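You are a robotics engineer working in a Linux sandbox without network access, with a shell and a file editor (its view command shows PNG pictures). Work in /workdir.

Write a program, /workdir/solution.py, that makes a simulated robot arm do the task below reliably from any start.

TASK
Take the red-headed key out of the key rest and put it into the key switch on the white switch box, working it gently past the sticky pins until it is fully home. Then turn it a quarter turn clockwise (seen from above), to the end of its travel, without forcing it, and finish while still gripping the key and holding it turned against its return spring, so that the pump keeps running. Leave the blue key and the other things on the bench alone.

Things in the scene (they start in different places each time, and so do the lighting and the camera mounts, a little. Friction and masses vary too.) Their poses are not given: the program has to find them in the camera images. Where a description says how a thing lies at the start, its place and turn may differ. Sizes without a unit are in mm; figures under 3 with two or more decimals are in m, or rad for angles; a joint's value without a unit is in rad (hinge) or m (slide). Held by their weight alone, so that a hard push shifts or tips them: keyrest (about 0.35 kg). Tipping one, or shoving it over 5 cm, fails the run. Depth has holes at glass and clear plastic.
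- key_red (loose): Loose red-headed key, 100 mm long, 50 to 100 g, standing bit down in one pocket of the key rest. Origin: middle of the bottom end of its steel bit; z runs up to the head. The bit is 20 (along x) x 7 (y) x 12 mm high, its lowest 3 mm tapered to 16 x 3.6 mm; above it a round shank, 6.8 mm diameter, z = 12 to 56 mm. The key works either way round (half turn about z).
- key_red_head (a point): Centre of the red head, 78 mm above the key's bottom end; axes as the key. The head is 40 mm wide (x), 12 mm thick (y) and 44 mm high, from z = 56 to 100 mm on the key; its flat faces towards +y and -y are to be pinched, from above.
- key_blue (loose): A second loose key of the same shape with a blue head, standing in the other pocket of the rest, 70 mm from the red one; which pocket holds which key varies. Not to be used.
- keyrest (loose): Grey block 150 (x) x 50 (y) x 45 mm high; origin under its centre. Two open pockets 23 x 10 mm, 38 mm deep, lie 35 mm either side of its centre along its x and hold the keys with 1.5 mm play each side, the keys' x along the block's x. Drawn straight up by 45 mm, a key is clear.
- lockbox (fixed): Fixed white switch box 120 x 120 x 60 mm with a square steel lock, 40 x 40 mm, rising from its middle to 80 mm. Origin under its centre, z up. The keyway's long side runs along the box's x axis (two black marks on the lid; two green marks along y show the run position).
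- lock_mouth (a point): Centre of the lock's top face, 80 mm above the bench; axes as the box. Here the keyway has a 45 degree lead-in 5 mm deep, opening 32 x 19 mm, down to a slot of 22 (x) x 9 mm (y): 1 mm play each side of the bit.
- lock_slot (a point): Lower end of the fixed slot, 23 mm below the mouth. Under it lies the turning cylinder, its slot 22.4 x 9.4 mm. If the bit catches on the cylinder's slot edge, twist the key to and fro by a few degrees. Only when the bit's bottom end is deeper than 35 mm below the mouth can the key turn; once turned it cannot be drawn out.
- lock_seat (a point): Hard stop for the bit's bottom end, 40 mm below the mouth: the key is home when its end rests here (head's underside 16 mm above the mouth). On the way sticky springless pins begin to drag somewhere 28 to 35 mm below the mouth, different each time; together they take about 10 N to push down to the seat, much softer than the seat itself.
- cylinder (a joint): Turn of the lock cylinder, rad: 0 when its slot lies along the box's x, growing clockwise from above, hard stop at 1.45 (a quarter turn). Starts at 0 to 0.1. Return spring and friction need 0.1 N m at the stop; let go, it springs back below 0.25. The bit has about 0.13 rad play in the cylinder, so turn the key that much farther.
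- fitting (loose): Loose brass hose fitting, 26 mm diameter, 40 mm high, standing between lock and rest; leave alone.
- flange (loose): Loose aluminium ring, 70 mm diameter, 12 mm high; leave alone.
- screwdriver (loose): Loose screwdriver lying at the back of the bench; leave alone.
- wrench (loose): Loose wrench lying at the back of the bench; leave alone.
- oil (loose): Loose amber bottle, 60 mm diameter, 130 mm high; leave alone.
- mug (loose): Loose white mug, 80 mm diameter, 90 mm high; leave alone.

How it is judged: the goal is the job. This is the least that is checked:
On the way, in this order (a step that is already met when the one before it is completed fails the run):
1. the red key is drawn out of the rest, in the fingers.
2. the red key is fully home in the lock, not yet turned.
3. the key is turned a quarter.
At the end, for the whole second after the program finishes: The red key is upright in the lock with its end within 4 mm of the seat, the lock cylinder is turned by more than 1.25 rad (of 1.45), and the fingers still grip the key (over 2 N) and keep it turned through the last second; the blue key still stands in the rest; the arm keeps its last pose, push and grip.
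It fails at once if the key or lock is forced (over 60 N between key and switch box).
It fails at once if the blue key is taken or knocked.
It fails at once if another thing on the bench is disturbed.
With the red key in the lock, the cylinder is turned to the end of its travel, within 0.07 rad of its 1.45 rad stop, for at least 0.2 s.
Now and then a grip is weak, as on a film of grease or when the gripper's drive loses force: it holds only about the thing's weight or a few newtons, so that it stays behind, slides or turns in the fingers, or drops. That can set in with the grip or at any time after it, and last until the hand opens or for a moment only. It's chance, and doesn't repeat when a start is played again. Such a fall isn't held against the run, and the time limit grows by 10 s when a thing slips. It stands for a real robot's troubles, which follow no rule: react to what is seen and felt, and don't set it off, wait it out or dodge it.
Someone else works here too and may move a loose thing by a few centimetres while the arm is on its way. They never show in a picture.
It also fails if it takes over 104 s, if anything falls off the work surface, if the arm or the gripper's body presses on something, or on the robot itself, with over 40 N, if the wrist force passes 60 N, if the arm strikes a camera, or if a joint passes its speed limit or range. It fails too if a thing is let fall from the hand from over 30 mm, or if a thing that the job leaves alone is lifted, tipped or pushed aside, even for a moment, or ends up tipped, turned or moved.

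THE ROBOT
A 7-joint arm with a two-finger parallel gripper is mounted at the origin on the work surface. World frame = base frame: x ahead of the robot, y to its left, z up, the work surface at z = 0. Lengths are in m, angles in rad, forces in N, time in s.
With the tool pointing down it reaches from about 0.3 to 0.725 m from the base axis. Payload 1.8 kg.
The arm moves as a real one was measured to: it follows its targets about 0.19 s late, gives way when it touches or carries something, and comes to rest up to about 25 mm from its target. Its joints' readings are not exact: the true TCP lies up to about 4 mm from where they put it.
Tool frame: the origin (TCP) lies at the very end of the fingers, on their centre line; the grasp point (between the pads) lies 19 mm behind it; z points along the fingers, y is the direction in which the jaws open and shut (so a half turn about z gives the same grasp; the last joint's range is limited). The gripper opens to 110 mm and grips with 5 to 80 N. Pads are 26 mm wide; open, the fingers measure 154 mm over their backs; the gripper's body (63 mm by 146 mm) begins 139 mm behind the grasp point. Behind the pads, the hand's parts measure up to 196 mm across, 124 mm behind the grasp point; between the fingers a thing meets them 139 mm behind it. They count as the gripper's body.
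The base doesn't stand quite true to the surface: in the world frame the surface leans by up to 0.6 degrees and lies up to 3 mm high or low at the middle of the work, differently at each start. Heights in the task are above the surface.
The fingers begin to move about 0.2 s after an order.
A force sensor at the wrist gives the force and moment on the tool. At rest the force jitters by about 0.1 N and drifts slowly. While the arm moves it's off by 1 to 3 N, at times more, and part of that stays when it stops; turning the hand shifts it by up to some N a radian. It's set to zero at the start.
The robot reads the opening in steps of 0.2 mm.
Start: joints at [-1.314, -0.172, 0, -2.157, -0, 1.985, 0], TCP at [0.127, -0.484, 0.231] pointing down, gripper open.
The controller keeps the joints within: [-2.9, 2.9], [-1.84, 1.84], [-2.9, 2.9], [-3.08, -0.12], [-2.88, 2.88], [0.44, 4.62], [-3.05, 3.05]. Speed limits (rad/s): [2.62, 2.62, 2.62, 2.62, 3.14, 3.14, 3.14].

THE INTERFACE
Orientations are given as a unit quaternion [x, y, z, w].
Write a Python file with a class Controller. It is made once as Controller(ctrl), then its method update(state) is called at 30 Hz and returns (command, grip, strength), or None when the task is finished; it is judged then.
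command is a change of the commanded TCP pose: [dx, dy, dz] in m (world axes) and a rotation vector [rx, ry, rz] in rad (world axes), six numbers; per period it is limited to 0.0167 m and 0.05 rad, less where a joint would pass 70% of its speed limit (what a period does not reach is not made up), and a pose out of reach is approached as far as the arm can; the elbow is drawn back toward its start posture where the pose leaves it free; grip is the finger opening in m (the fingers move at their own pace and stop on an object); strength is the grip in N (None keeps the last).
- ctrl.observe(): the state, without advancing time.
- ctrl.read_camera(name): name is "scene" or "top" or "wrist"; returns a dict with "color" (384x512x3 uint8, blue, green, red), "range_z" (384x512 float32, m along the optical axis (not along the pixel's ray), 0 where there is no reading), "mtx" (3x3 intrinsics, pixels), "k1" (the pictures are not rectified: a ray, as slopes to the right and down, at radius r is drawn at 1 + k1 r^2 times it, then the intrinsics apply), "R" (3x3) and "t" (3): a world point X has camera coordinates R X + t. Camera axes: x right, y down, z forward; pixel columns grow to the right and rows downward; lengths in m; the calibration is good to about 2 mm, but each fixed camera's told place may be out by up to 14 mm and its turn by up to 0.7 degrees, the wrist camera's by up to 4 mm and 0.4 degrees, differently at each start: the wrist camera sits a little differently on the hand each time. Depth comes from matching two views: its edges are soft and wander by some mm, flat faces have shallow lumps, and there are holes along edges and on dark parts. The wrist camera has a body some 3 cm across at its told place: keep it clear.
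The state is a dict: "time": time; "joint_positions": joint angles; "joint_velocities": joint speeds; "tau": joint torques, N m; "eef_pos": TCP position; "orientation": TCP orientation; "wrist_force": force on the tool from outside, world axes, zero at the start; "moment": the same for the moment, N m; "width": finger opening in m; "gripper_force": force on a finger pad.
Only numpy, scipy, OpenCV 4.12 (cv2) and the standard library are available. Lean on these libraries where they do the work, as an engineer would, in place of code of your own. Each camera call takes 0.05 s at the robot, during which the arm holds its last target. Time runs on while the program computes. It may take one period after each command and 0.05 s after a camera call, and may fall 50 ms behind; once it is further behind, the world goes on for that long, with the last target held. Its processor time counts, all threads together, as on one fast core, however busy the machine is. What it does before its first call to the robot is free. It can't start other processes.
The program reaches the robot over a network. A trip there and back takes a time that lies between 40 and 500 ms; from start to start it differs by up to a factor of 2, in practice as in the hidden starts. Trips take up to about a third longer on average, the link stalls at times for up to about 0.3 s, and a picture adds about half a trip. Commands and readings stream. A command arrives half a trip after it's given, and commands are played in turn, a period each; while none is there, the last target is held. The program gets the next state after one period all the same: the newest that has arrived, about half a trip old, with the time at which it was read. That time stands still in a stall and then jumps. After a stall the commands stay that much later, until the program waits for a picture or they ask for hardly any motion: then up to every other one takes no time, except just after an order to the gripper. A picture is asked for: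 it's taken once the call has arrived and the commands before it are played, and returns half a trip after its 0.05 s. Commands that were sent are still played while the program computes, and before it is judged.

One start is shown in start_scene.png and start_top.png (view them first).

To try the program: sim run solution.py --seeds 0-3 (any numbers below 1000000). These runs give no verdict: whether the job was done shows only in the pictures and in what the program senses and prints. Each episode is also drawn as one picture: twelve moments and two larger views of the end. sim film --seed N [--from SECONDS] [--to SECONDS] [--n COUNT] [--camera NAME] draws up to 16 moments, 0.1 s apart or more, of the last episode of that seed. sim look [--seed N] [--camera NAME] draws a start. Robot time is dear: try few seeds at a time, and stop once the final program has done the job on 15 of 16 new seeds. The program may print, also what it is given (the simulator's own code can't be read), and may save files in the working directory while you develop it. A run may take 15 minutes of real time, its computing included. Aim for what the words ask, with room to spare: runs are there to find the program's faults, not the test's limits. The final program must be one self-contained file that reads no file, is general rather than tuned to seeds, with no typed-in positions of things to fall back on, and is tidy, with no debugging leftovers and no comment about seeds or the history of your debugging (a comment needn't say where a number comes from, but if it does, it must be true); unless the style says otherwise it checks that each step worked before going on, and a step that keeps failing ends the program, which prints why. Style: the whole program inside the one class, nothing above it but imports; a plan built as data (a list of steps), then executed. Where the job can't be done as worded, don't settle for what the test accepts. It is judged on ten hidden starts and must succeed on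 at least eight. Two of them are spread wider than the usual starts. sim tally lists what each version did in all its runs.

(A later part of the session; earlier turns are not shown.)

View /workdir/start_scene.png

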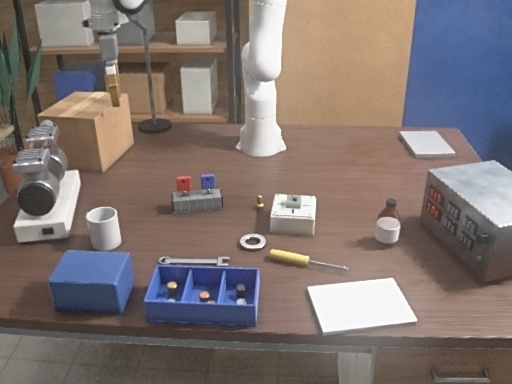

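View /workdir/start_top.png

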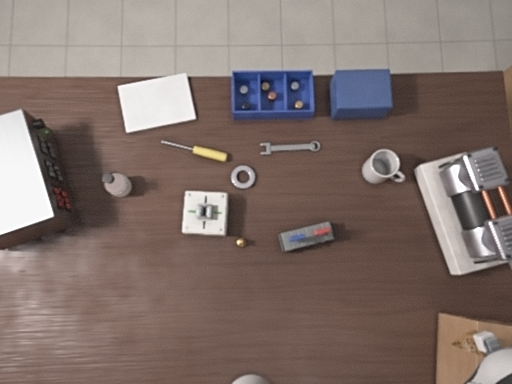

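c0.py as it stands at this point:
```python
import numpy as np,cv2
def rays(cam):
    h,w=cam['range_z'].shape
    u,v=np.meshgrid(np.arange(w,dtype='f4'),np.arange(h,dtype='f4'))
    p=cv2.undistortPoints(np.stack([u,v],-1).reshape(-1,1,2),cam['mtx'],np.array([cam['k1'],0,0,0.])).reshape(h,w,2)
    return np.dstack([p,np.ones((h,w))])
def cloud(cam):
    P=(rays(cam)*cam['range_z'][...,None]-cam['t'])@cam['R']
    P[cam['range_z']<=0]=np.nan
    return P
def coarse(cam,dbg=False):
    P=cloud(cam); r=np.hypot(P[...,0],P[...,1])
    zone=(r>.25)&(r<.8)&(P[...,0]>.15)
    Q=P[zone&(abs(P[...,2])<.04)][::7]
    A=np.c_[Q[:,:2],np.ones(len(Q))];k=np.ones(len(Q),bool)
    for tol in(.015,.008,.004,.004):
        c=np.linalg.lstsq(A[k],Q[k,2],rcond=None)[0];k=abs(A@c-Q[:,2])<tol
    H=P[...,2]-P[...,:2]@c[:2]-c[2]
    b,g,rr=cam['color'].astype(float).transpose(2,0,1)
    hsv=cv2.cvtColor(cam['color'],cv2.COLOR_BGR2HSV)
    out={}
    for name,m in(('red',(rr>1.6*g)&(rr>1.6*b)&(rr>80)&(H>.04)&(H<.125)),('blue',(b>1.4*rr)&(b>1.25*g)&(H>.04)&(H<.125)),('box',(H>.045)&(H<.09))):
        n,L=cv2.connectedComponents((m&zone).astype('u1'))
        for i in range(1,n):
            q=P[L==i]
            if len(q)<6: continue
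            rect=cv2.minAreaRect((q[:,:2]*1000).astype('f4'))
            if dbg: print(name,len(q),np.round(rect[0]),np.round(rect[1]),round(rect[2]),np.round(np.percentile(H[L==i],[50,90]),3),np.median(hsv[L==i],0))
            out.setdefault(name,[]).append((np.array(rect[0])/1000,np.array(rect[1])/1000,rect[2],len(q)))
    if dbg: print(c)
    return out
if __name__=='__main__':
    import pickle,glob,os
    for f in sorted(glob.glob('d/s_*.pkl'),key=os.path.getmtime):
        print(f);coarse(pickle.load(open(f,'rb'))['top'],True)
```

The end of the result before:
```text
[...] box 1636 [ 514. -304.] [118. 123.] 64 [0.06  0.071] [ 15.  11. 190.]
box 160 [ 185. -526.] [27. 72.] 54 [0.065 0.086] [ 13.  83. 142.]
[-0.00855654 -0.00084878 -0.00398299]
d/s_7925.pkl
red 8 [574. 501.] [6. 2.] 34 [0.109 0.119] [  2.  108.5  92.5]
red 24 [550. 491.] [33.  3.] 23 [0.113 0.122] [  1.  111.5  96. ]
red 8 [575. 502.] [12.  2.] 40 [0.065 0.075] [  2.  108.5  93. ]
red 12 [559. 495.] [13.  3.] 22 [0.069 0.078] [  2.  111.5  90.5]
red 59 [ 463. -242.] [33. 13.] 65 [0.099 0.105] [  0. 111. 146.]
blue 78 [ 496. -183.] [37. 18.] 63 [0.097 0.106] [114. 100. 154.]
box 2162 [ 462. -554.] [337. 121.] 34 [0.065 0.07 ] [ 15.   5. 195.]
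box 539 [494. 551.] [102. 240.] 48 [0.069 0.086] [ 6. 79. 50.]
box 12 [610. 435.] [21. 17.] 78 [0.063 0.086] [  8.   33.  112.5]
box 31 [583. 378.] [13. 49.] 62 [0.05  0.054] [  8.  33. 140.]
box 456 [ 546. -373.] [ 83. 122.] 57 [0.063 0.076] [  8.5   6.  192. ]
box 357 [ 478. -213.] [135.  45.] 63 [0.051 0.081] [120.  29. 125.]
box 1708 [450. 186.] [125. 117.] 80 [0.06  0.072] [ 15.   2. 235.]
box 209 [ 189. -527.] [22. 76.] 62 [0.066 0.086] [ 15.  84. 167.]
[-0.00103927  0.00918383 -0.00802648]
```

```bash
cd /workdir; cat > probe1.py <<'E'
import numpy as np, pickle, cv2
from scipy.spatial.transform import Rotation as Rot
exec(open('/workdir/c0.py').read().split("if __name__")[0])
def down(yaw): return Rot.from_euler('z',yaw)*Rot.from_euler('x',np.pi)
class Controller:
    def __init__(s,ctrl):
        s.c=ctrl; s.g=s.run(); s.log=[]; s.pics=[]; s.grip=.11; s.tag=''
    def update(s,st):
        s.st=st
        if not s.log: s.p=st['eef_pos'].copy(); s.R=Rot.from_quat(st['orientation']); s.p0=s.p.copy(); s.R0=s.R
        try: next(s.g)
        except StopIteration:
            pickle.dump((s.log,s.pics),open('d/p1_%s.pkl'%s.id,'wb')); return None
        d=np.r_[s.p-s.p0,(s.R*s.R0.inv()).as_rotvec()]; s.p0=s.p.copy(); s.R0=s.R
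        s.log.append(dict(st,p=s.p.copy(),R=s.R.as_quat(),tag=s.tag))
        return d,s.grip,40
    def wait(s,n):
        for i in range(n): yield
    def go(s,p,R,T):
        a=s.p.copy();Ra=s.R;v=(R*Ra.inv()).as_rotvec();n=int(T*30)
        for i in range(1,n+1):
            u=i/n;u=u*u*(3-2*u); s.p=a+(p-a)*u; s.R=Rot.from_rotvec(v*u)*Ra; yield
    def pic(s,tag):
        c=s.c.read_camera('wrist'); s.pics.append((tag,c,s.c.observe()))
        st=s.c.observe()
        print(tag,round(st['time'],2),np.round((st['eef_pos']-s.p)*1e3,1),np.round((Rot.from_quat(st['orientation'])*s.R.inv()).as_rotvec(),3),np.round(st['wrist_force'],1),np.round(st['moment'],2))
    def run(s):
        yield
        top=s.c.read_camera('top'); s.id=int(abs(top['t'][0])*1e6)%100000
        o=coarse(top)
        r,b=min(((r,b) for r in o['red'] for b in o['blue']),key=lambda x:abs(np.linalg.norm(x[0][0]-x[1][0])-.07))
        box=min(o['box'],key=lambda x:np.abs(x[1]-.12).sum())
        ky=np.arctan2(*(r[0]-b[0])[::-1]); ky=-abs(ky) if ky<0 else ky-np.pi
        by=(np.radians(box[2])+np.pi/4)%(np.pi/2)-np.pi/4
        yield from s.go(s.p+[0,0,.08],s.R,.8)
        yield from s.go(np.r_[box[0],.25],down(by),3)
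        yield from s.wait(45); s.pic('box250')
        yield from s.go(np.r_[box[0],.17],down(by),1)
        yield from s.wait(45); s.pic('box170')
        yield from s.go(np.r_[box[0],.12],down(by),1)
        yield from s.wait(45); s.pic('box120')
        for ax in range(3):
            s.tag='ramp%d'%ax
            for sg,n in((1,45),(-1,90),(1,45)):
                for i in range(n): s.p=s.p+np.eye(3)[ax]*sg*.0004; yield
            yield from s.wait(15)
        s.tag='rampyaw'
        for sg,n in((1,30),(-1,60),(1,30)):
            for i in range(n): s.R=Rot.from_rotvec([0,0,sg*.004])*s.R; yield
        s.tag=''
        yield from s.go(np.r_[box[0],.22],down(by),1)
        yield from s.go(np.r_[r[0],.20],down(ky),3)
        yield from s.wait(45); s.pic('key200')
        s.grip=.05
        yield from s.go(np.r_[r[0],.14],down(ky),1)
        yield from s.wait(45); s.pic('key140')
        s.grip=.012
        yield from s.wait(45); s.pic('key140c')
E
sim run probe1.py --seeds 0-1; ls d pics; cat > v1.py <<'E'
import pickle,glob,cv2,numpy as np,os
import matplotlib; matplotlib.use('Agg'); import matplotlib.pyplot as plt
from scipy.spatial.transform import Rotation as Rot
fs=sorted(glob.glob('d/p1_*.pkl'),key=os.path.getmtime)
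log,pics=pickle.load(open(fs[0],'rb'))
im=[p[1]['color'] for p in pics]
cv2.imwrite('v_w.png',np.vstack([np.hstack(im[:3]),np.hstack(im[3:])]))
fig,ax=plt.subplots(5,1,figsize=(16,14))
g=lambda k:np.array([l[k] for l in log])
t=np.arange(len(log))/30
ax[0].plot(t,(g('eef_pos')-g('p'))*1e3);ax[0].set_ylim(-30,30)
ax[1].plot(t,(Rot.from_quat(g('orientation'))*Rot.from_quat(g('R')).inv()).as_rotvec());ax[1].set_ylim(-.08,.08)
ax[2].plot(t,g('wrist_force'));ax[3].plot(t,g('moment'))
i=[j for j,l in enumerate(log) if l['tag']][0]
ax[4].plot(t,(g('eef_pos')-g('p')[i])*1e3);ax[4].set_prop_cycle(None);ax[4].plot(t,(g('p')-g('p')[i])*1e3,'--');ax[4].set_ylim(-30,30)
for a in ax:a.grid()
plt.tight_layout();plt.savefig('v_l.png')
E
python3 v1.py
```

```text
seed 0: ran (49.35 s)
  peaks (forces smoothed over 0.04 s; joint_speed as a share of its limit): {'wrist_N': 1.1, 'joint_speed': 0.25}
  printed:
    box250 6.47 [-5.1  4.9 -2.1] [ 0.018 -0.003  0.015] [-0.7  0.2  0.1] [-0.02  0.05 -0.  ]
    box170 9.68 [0.1 3.  0.1] [0.021 0.001 0.014] [-0.6 -0.2  0.1] [-0.02  0.03  0.01]
    box120 12.84 [-0.2  2.8  0.7] [0.019 0.001 0.013] [-0.6  0.  -0.1] [-0.01  0.04  0.01]
    key200 42.55 [-4.5  0.4 -2.6] [0.006 0.005 0.015] [-0.   0.2 -0.1] [ 0.01 -0.05  0.01]
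    key140 45.71 [-2.3  0.7 -0.5] [0.    0.02  0.014] [-0.3  0.   0. ] [ 0.02 -0.08  0.  ]
    key140c 47.88 [-2.1  0.2 -0.6] [-0.002  0.02   0.014] [-0.   0.2 -0.1] [ 0.03 -0.08  0.  ]
seed 1: ran (51.45 s, 0.05 s of it while the program computed)
  peaks (forces smoothed over 0.04 s; joint_speed as a share of its limit): {'wrist_N': 1.16, 'joint_speed': 0.29}
  printed:
    box250 6.89 [-5.   0.1 -2.1] [0.017 0.005 0.015] [-0.2  0.6  0.1] [-0.02  0.04  0.01]
    box170 10.36 [-2.8  1.9 -0.6] [0.013 0.017 0.015] [-0.   0.8  0.1] [-0.    0.01  0.01]
    box120 13.79 [-2.3  1.2  0.6] [0.011 0.015 0.013] [0.2 0.8 0.1] [-0.    0.01  0.01]
    key200 43.84 [ 2.   0.9 -2.1] [0.001 0.028 0.016] [-0.1  0.3 -0.3] [ 0.   -0.11  0.01]
    key140 47.4 [-2.2 -0.6  1.2] [-0.007  0.019  0.015] [-0.2 -0.1  0.2] [ 0.02 -0.08 -0.  ]
    key140c 49.83 [-2.2 -1.1  1.3] [-0.009  0.019  0.014] [-0.1 -0.2  0. ] [ 0.01 -0.09  0.  ]
seed 0 drawn, picture: /workdir/pics/film_8_0.png
seed 1 drawn, picture: /workdir/pics/film_8_1.png
2 run
d:
p1_14784.pkl
p1_26361.pkl
s_13107.pkl
s_14784.pkl
s_26361.pkl
s_27330.pkl
s_49007.pkl
s_7925.pkl

pics:
film_8_0.png
film_8_1.png
Traceback (most recent call last):
  File "/workdir/v1.py", line 2, in <module>
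    import matplotlib; matplotlib.use('Agg'); import matplotlib.pyplot as plt
    ^^^^^^^^^^^^^^^^^
ModuleNotFoundError: No module named 'matplotlib'
```

```bash
cd /workdir; cat > pl.py <<'E'
import cv2,numpy as np
COL=[(0,0,220),(0,160,0),(220,0,0),(120,120,255),(120,220,120),(255,160,120),(0,0,0)]
def plot(t,rows,fn,W=1500,H=220):
    out=[]
    for name,Y,lim in rows:
        Y=np.asarray(Y).reshape(len(t),-1); im=np.full((H,W,3),255,'u1')
        lo,hi=lim if lim else (np.nanmin(Y),np.nanmax(Y)+1e-9)
        X=lambda x:50+(x-t[0])/(t[-1]-t[0])*(W-60); V=lambda y:H-15-(y-lo)/(hi-lo)*(H-25)
        for y in np.linspace(lo,hi,7):
            cv2.line(im,(50,int(V(y))),(W,int(V(y))),(220,)*3);cv2.putText(im,'%.3g'%y,(0,int(V(y))+4),0,.38,(0,0,0))
        for x in np.arange(np.ceil(t[0]),t[-1],1 if t[-1]-t[0]<35 else 2):
            cv2.line(im,(int(X(x)),0),(int(X(x)),H-15),(220,)*3);cv2.putText(im,'%d'%x,(int(X(x))-5,H-2),0,.38,(0,0,0))
        for j in range(Y.shape[1]):
            cv2.polylines(im,[np.c_[X(t),np.clip(V(Y[:,j]),-5,H+5)].astype('i4')],0,COL[j%7],1,cv2.LINE_AA)
        cv2.putText(im,name,(60,15),0,.5,(0,0,0));out.append(im)
    cv2.imwrite(fn,np.vstack(out))
E
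cat > v1.py <<'E'
import pickle,glob,cv2,numpy as np,os
from pl import plot
from scipy.spatial.transform import Rotation as Rot
fs=sorted(glob.glob('d/p1_*.pkl'),key=os.path.getmtime)
log,pics=pickle.load(open(fs[0],'rb'))
im=[p[1]['color'] for p in pics]
cv2.imwrite('v_w.png',np.vstack([np.hstack(im[:3]),np.hstack(im[3:])]))
g=lambda k:np.array([l[k] for l in log])
t=np.arange(len(log))/30
i=[j for j,l in enumerate(log) if l['tag']][0]
plot(t,[('err',(g('eef_pos')-g('p'))*1e3,(-15,15)),('rot',(Rot.from_quat(g('orientation'))*Rot.from_quat(g('R')).inv()).as_rotvec(),(-.06,.06)),('F',g('wrist_force'),None),('M',g('moment'),None),('pos',np.c_[g('eef_pos')-g('p')[i],g('p')-g('p')[i]]*1e3,(-24,24)),('dt',g('time')-t,None)],'v_l.png')
E
python3 v1.py
```

View /workdir/v_w.png

View /workdir/v_l.png

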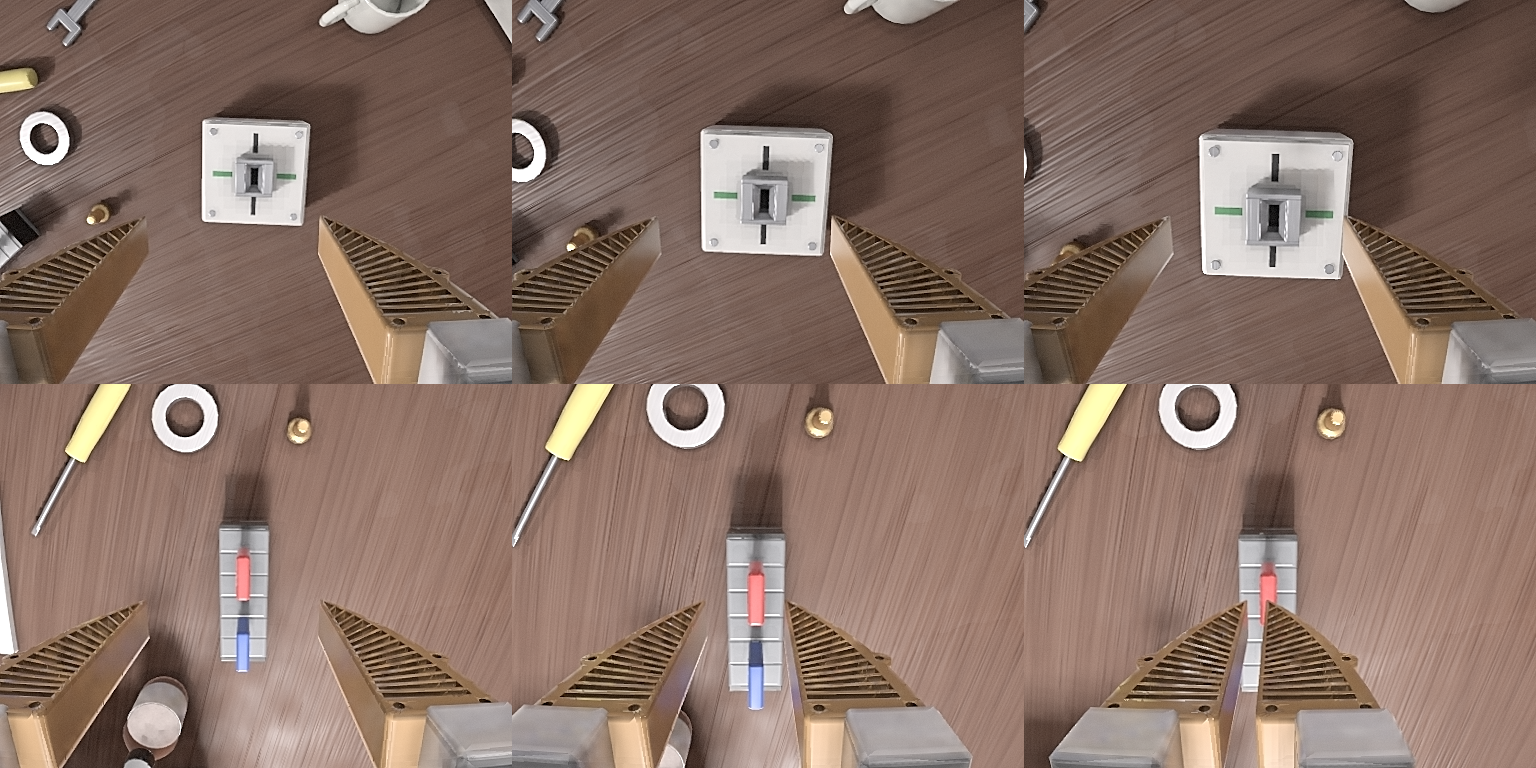

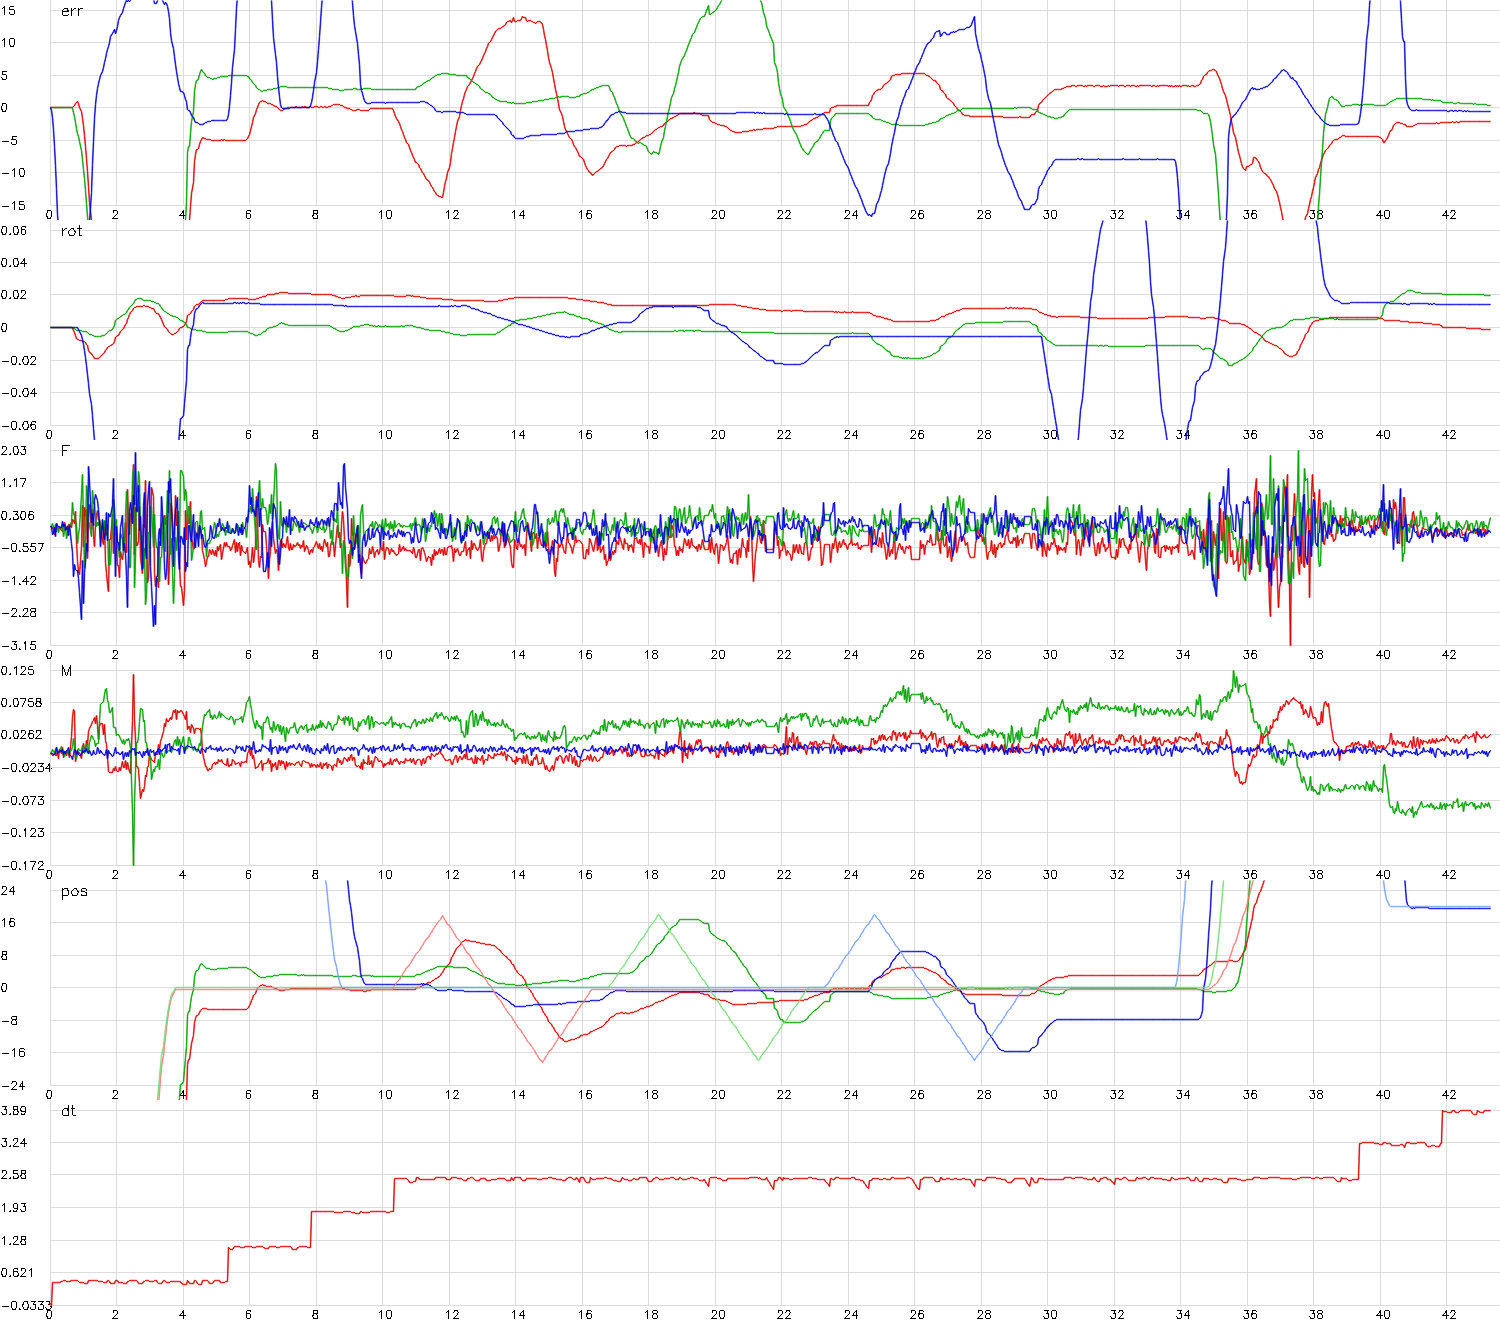

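```bash
cd /workdir; cat > k.py <<'E'
import pickle,glob,cv2,numpy as np,os
from pl import plot
from c0 import *
from scipy.spatial.transform import Rotation as Rot
DH=[(0,.333,0),(0,0,-1),(0,.316,1),(.0825,0,1),(-.0825,.384,-1),(0,0,1),(.088,0,1)]
def frames(q):
    T=np.eye(4);o=[]
    for (a,d,al),t in zip(DH,q):
        A=np.eye(4);A[:3,:3]=Rot.from_euler('XZ',[al*np.pi/2,t]).as_matrix();A[:3,3]=[a,0,0]+A[:3,2]*d;T=T@A;o.append(T)
    return o
if __name__=='__main__':
  fs=sorted(glob.glob('d/p1_*.pkl'),key=os.path.getmtime)
  log,pics=pickle.load(open(fs[0],'rb'))
  for l in log[::300]:
    T=frames(l['joint_positions'])[-1]
    print(T[:3,:3].T@(l['eef_pos']-T[:3,3]),(Rot.from_matrix(T[:3,:3]).inv()*Rot.from_quat(l['orientation'])).as_rotvec(),l['joint_positions'].round(2))
  E=[];Q=[]
  for i,l in enumerate(log):
    F=frames(l['joint_positions']);J=np.array([np.r_[np.cross(T[:3,2],l['eef_pos']-T[:3,3]),T[:3,2]] for T in F]).T
    m=log[max(i-19,0)]
    e=np.r_[m['p']-l['eef_pos'],(Rot.from_quat(m['R'])*Rot.from_quat(l['orientation']).inv()).as_rotvec()]
    E.append(np.linalg.pinv(J)@e);Q.append(l['joint_positions'])
  E=np.array(E);Q=np.array(Q);t=np.arange(len(E))/30
  plot(t,[('q%d'%(j+1),np.c_[E[:,j],Q[:,j]-Q[310,j]],(-.045,.045)) for j in range(7)],'v_l.png',H=180)
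  ims=[]
  for f in sorted(glob.glob('d/s_*.pkl'),key=os.path.getmtime):
    o=pickle.load(open(f,'rb'));st=o['st'];P=(cloud(o['wrist'])-st['eef_pos'])@Rot.from_quat(st['orientation']).as_matrix()*1e3
    P=P[(P[...,2]<15)&(P[...,2]>-90)&(abs(P[...,0])<40)]
    im=np.full((500,1100,3),255,'u1')
    for p in P:
        cv2.circle(im,(int(400+p[1]*4),int(400+p[2]*4)),0,(0,0,0));cv2.circle(im,(int(950+p[0]*4),int(400+p[2]*4)),0,(0,0,255) if p[1]>0 else (255,0,0))
    for x in(400-221,400+221,950-52,950+52):cv2.line(im,(x,0),(x,500),(0,200,0))
    cv2.line(im,(0,400),(1100,400),(0,200,0));ims.append(im)
  cv2.imwrite('v_d.png',np.vstack([np.hstack(ims[i:i+2]) for i in(0,2,4)]))
  cv2.imwrite('v_w.png',np.vstack([cv2.resize(pickle.load(open(f,'rb'))['wrist']['color'][195:275,100:370],None,fx=4,fy=4,interpolation=cv2.INTER_CUBIC) for f in sorted(glob.glob('d/s_*.pkl'))[:4]]))
E
python3 k.py
```

View /workdir/v_l.png

View /workdir/v_d.png

```text
[ 4.34519787e-18 -8.37086229e-16  3.48300000e-01] [ 1.92424202e-15  3.46944695e-18 -7.74526927e-18] [-1.31 -0.16  0.   -2.16 -0.    1.99  0.  ]
[-1.37161990e-16 -8.95735904e-16  3.48300000e-01] [ 1.79587248e-15 -3.12250226e-17 -1.19431646e-16] [-0.44 -0.05  0.05 -2.32  0.03  2.26  0.07]
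[-7.03888791e-17 -9.55594770e-16  3.48300000e-01] [ 2.00837610e-15 -1.63280847e-16 -3.29072300e-18] [-0.36 -0.07 -0.   -2.34  0.02  2.27  0.1 ]
[-2.69547799e-16 -8.72059010e-16  3.48300000e-01] [ 2.00295509e-15 -1.68701858e-16  1.15413321e-16] [-0.38 -0.03 -0.   -2.33  0.01  2.3   0.09]
[-8.61493844e-16 -2.73066493e-16  3.48300000e-01] [-3.04552390e-16 -1.95188917e-15  3.29446689e-16] [ 0.16  0.01  0.16 -2.04  0.01  2.04  1.66]
```

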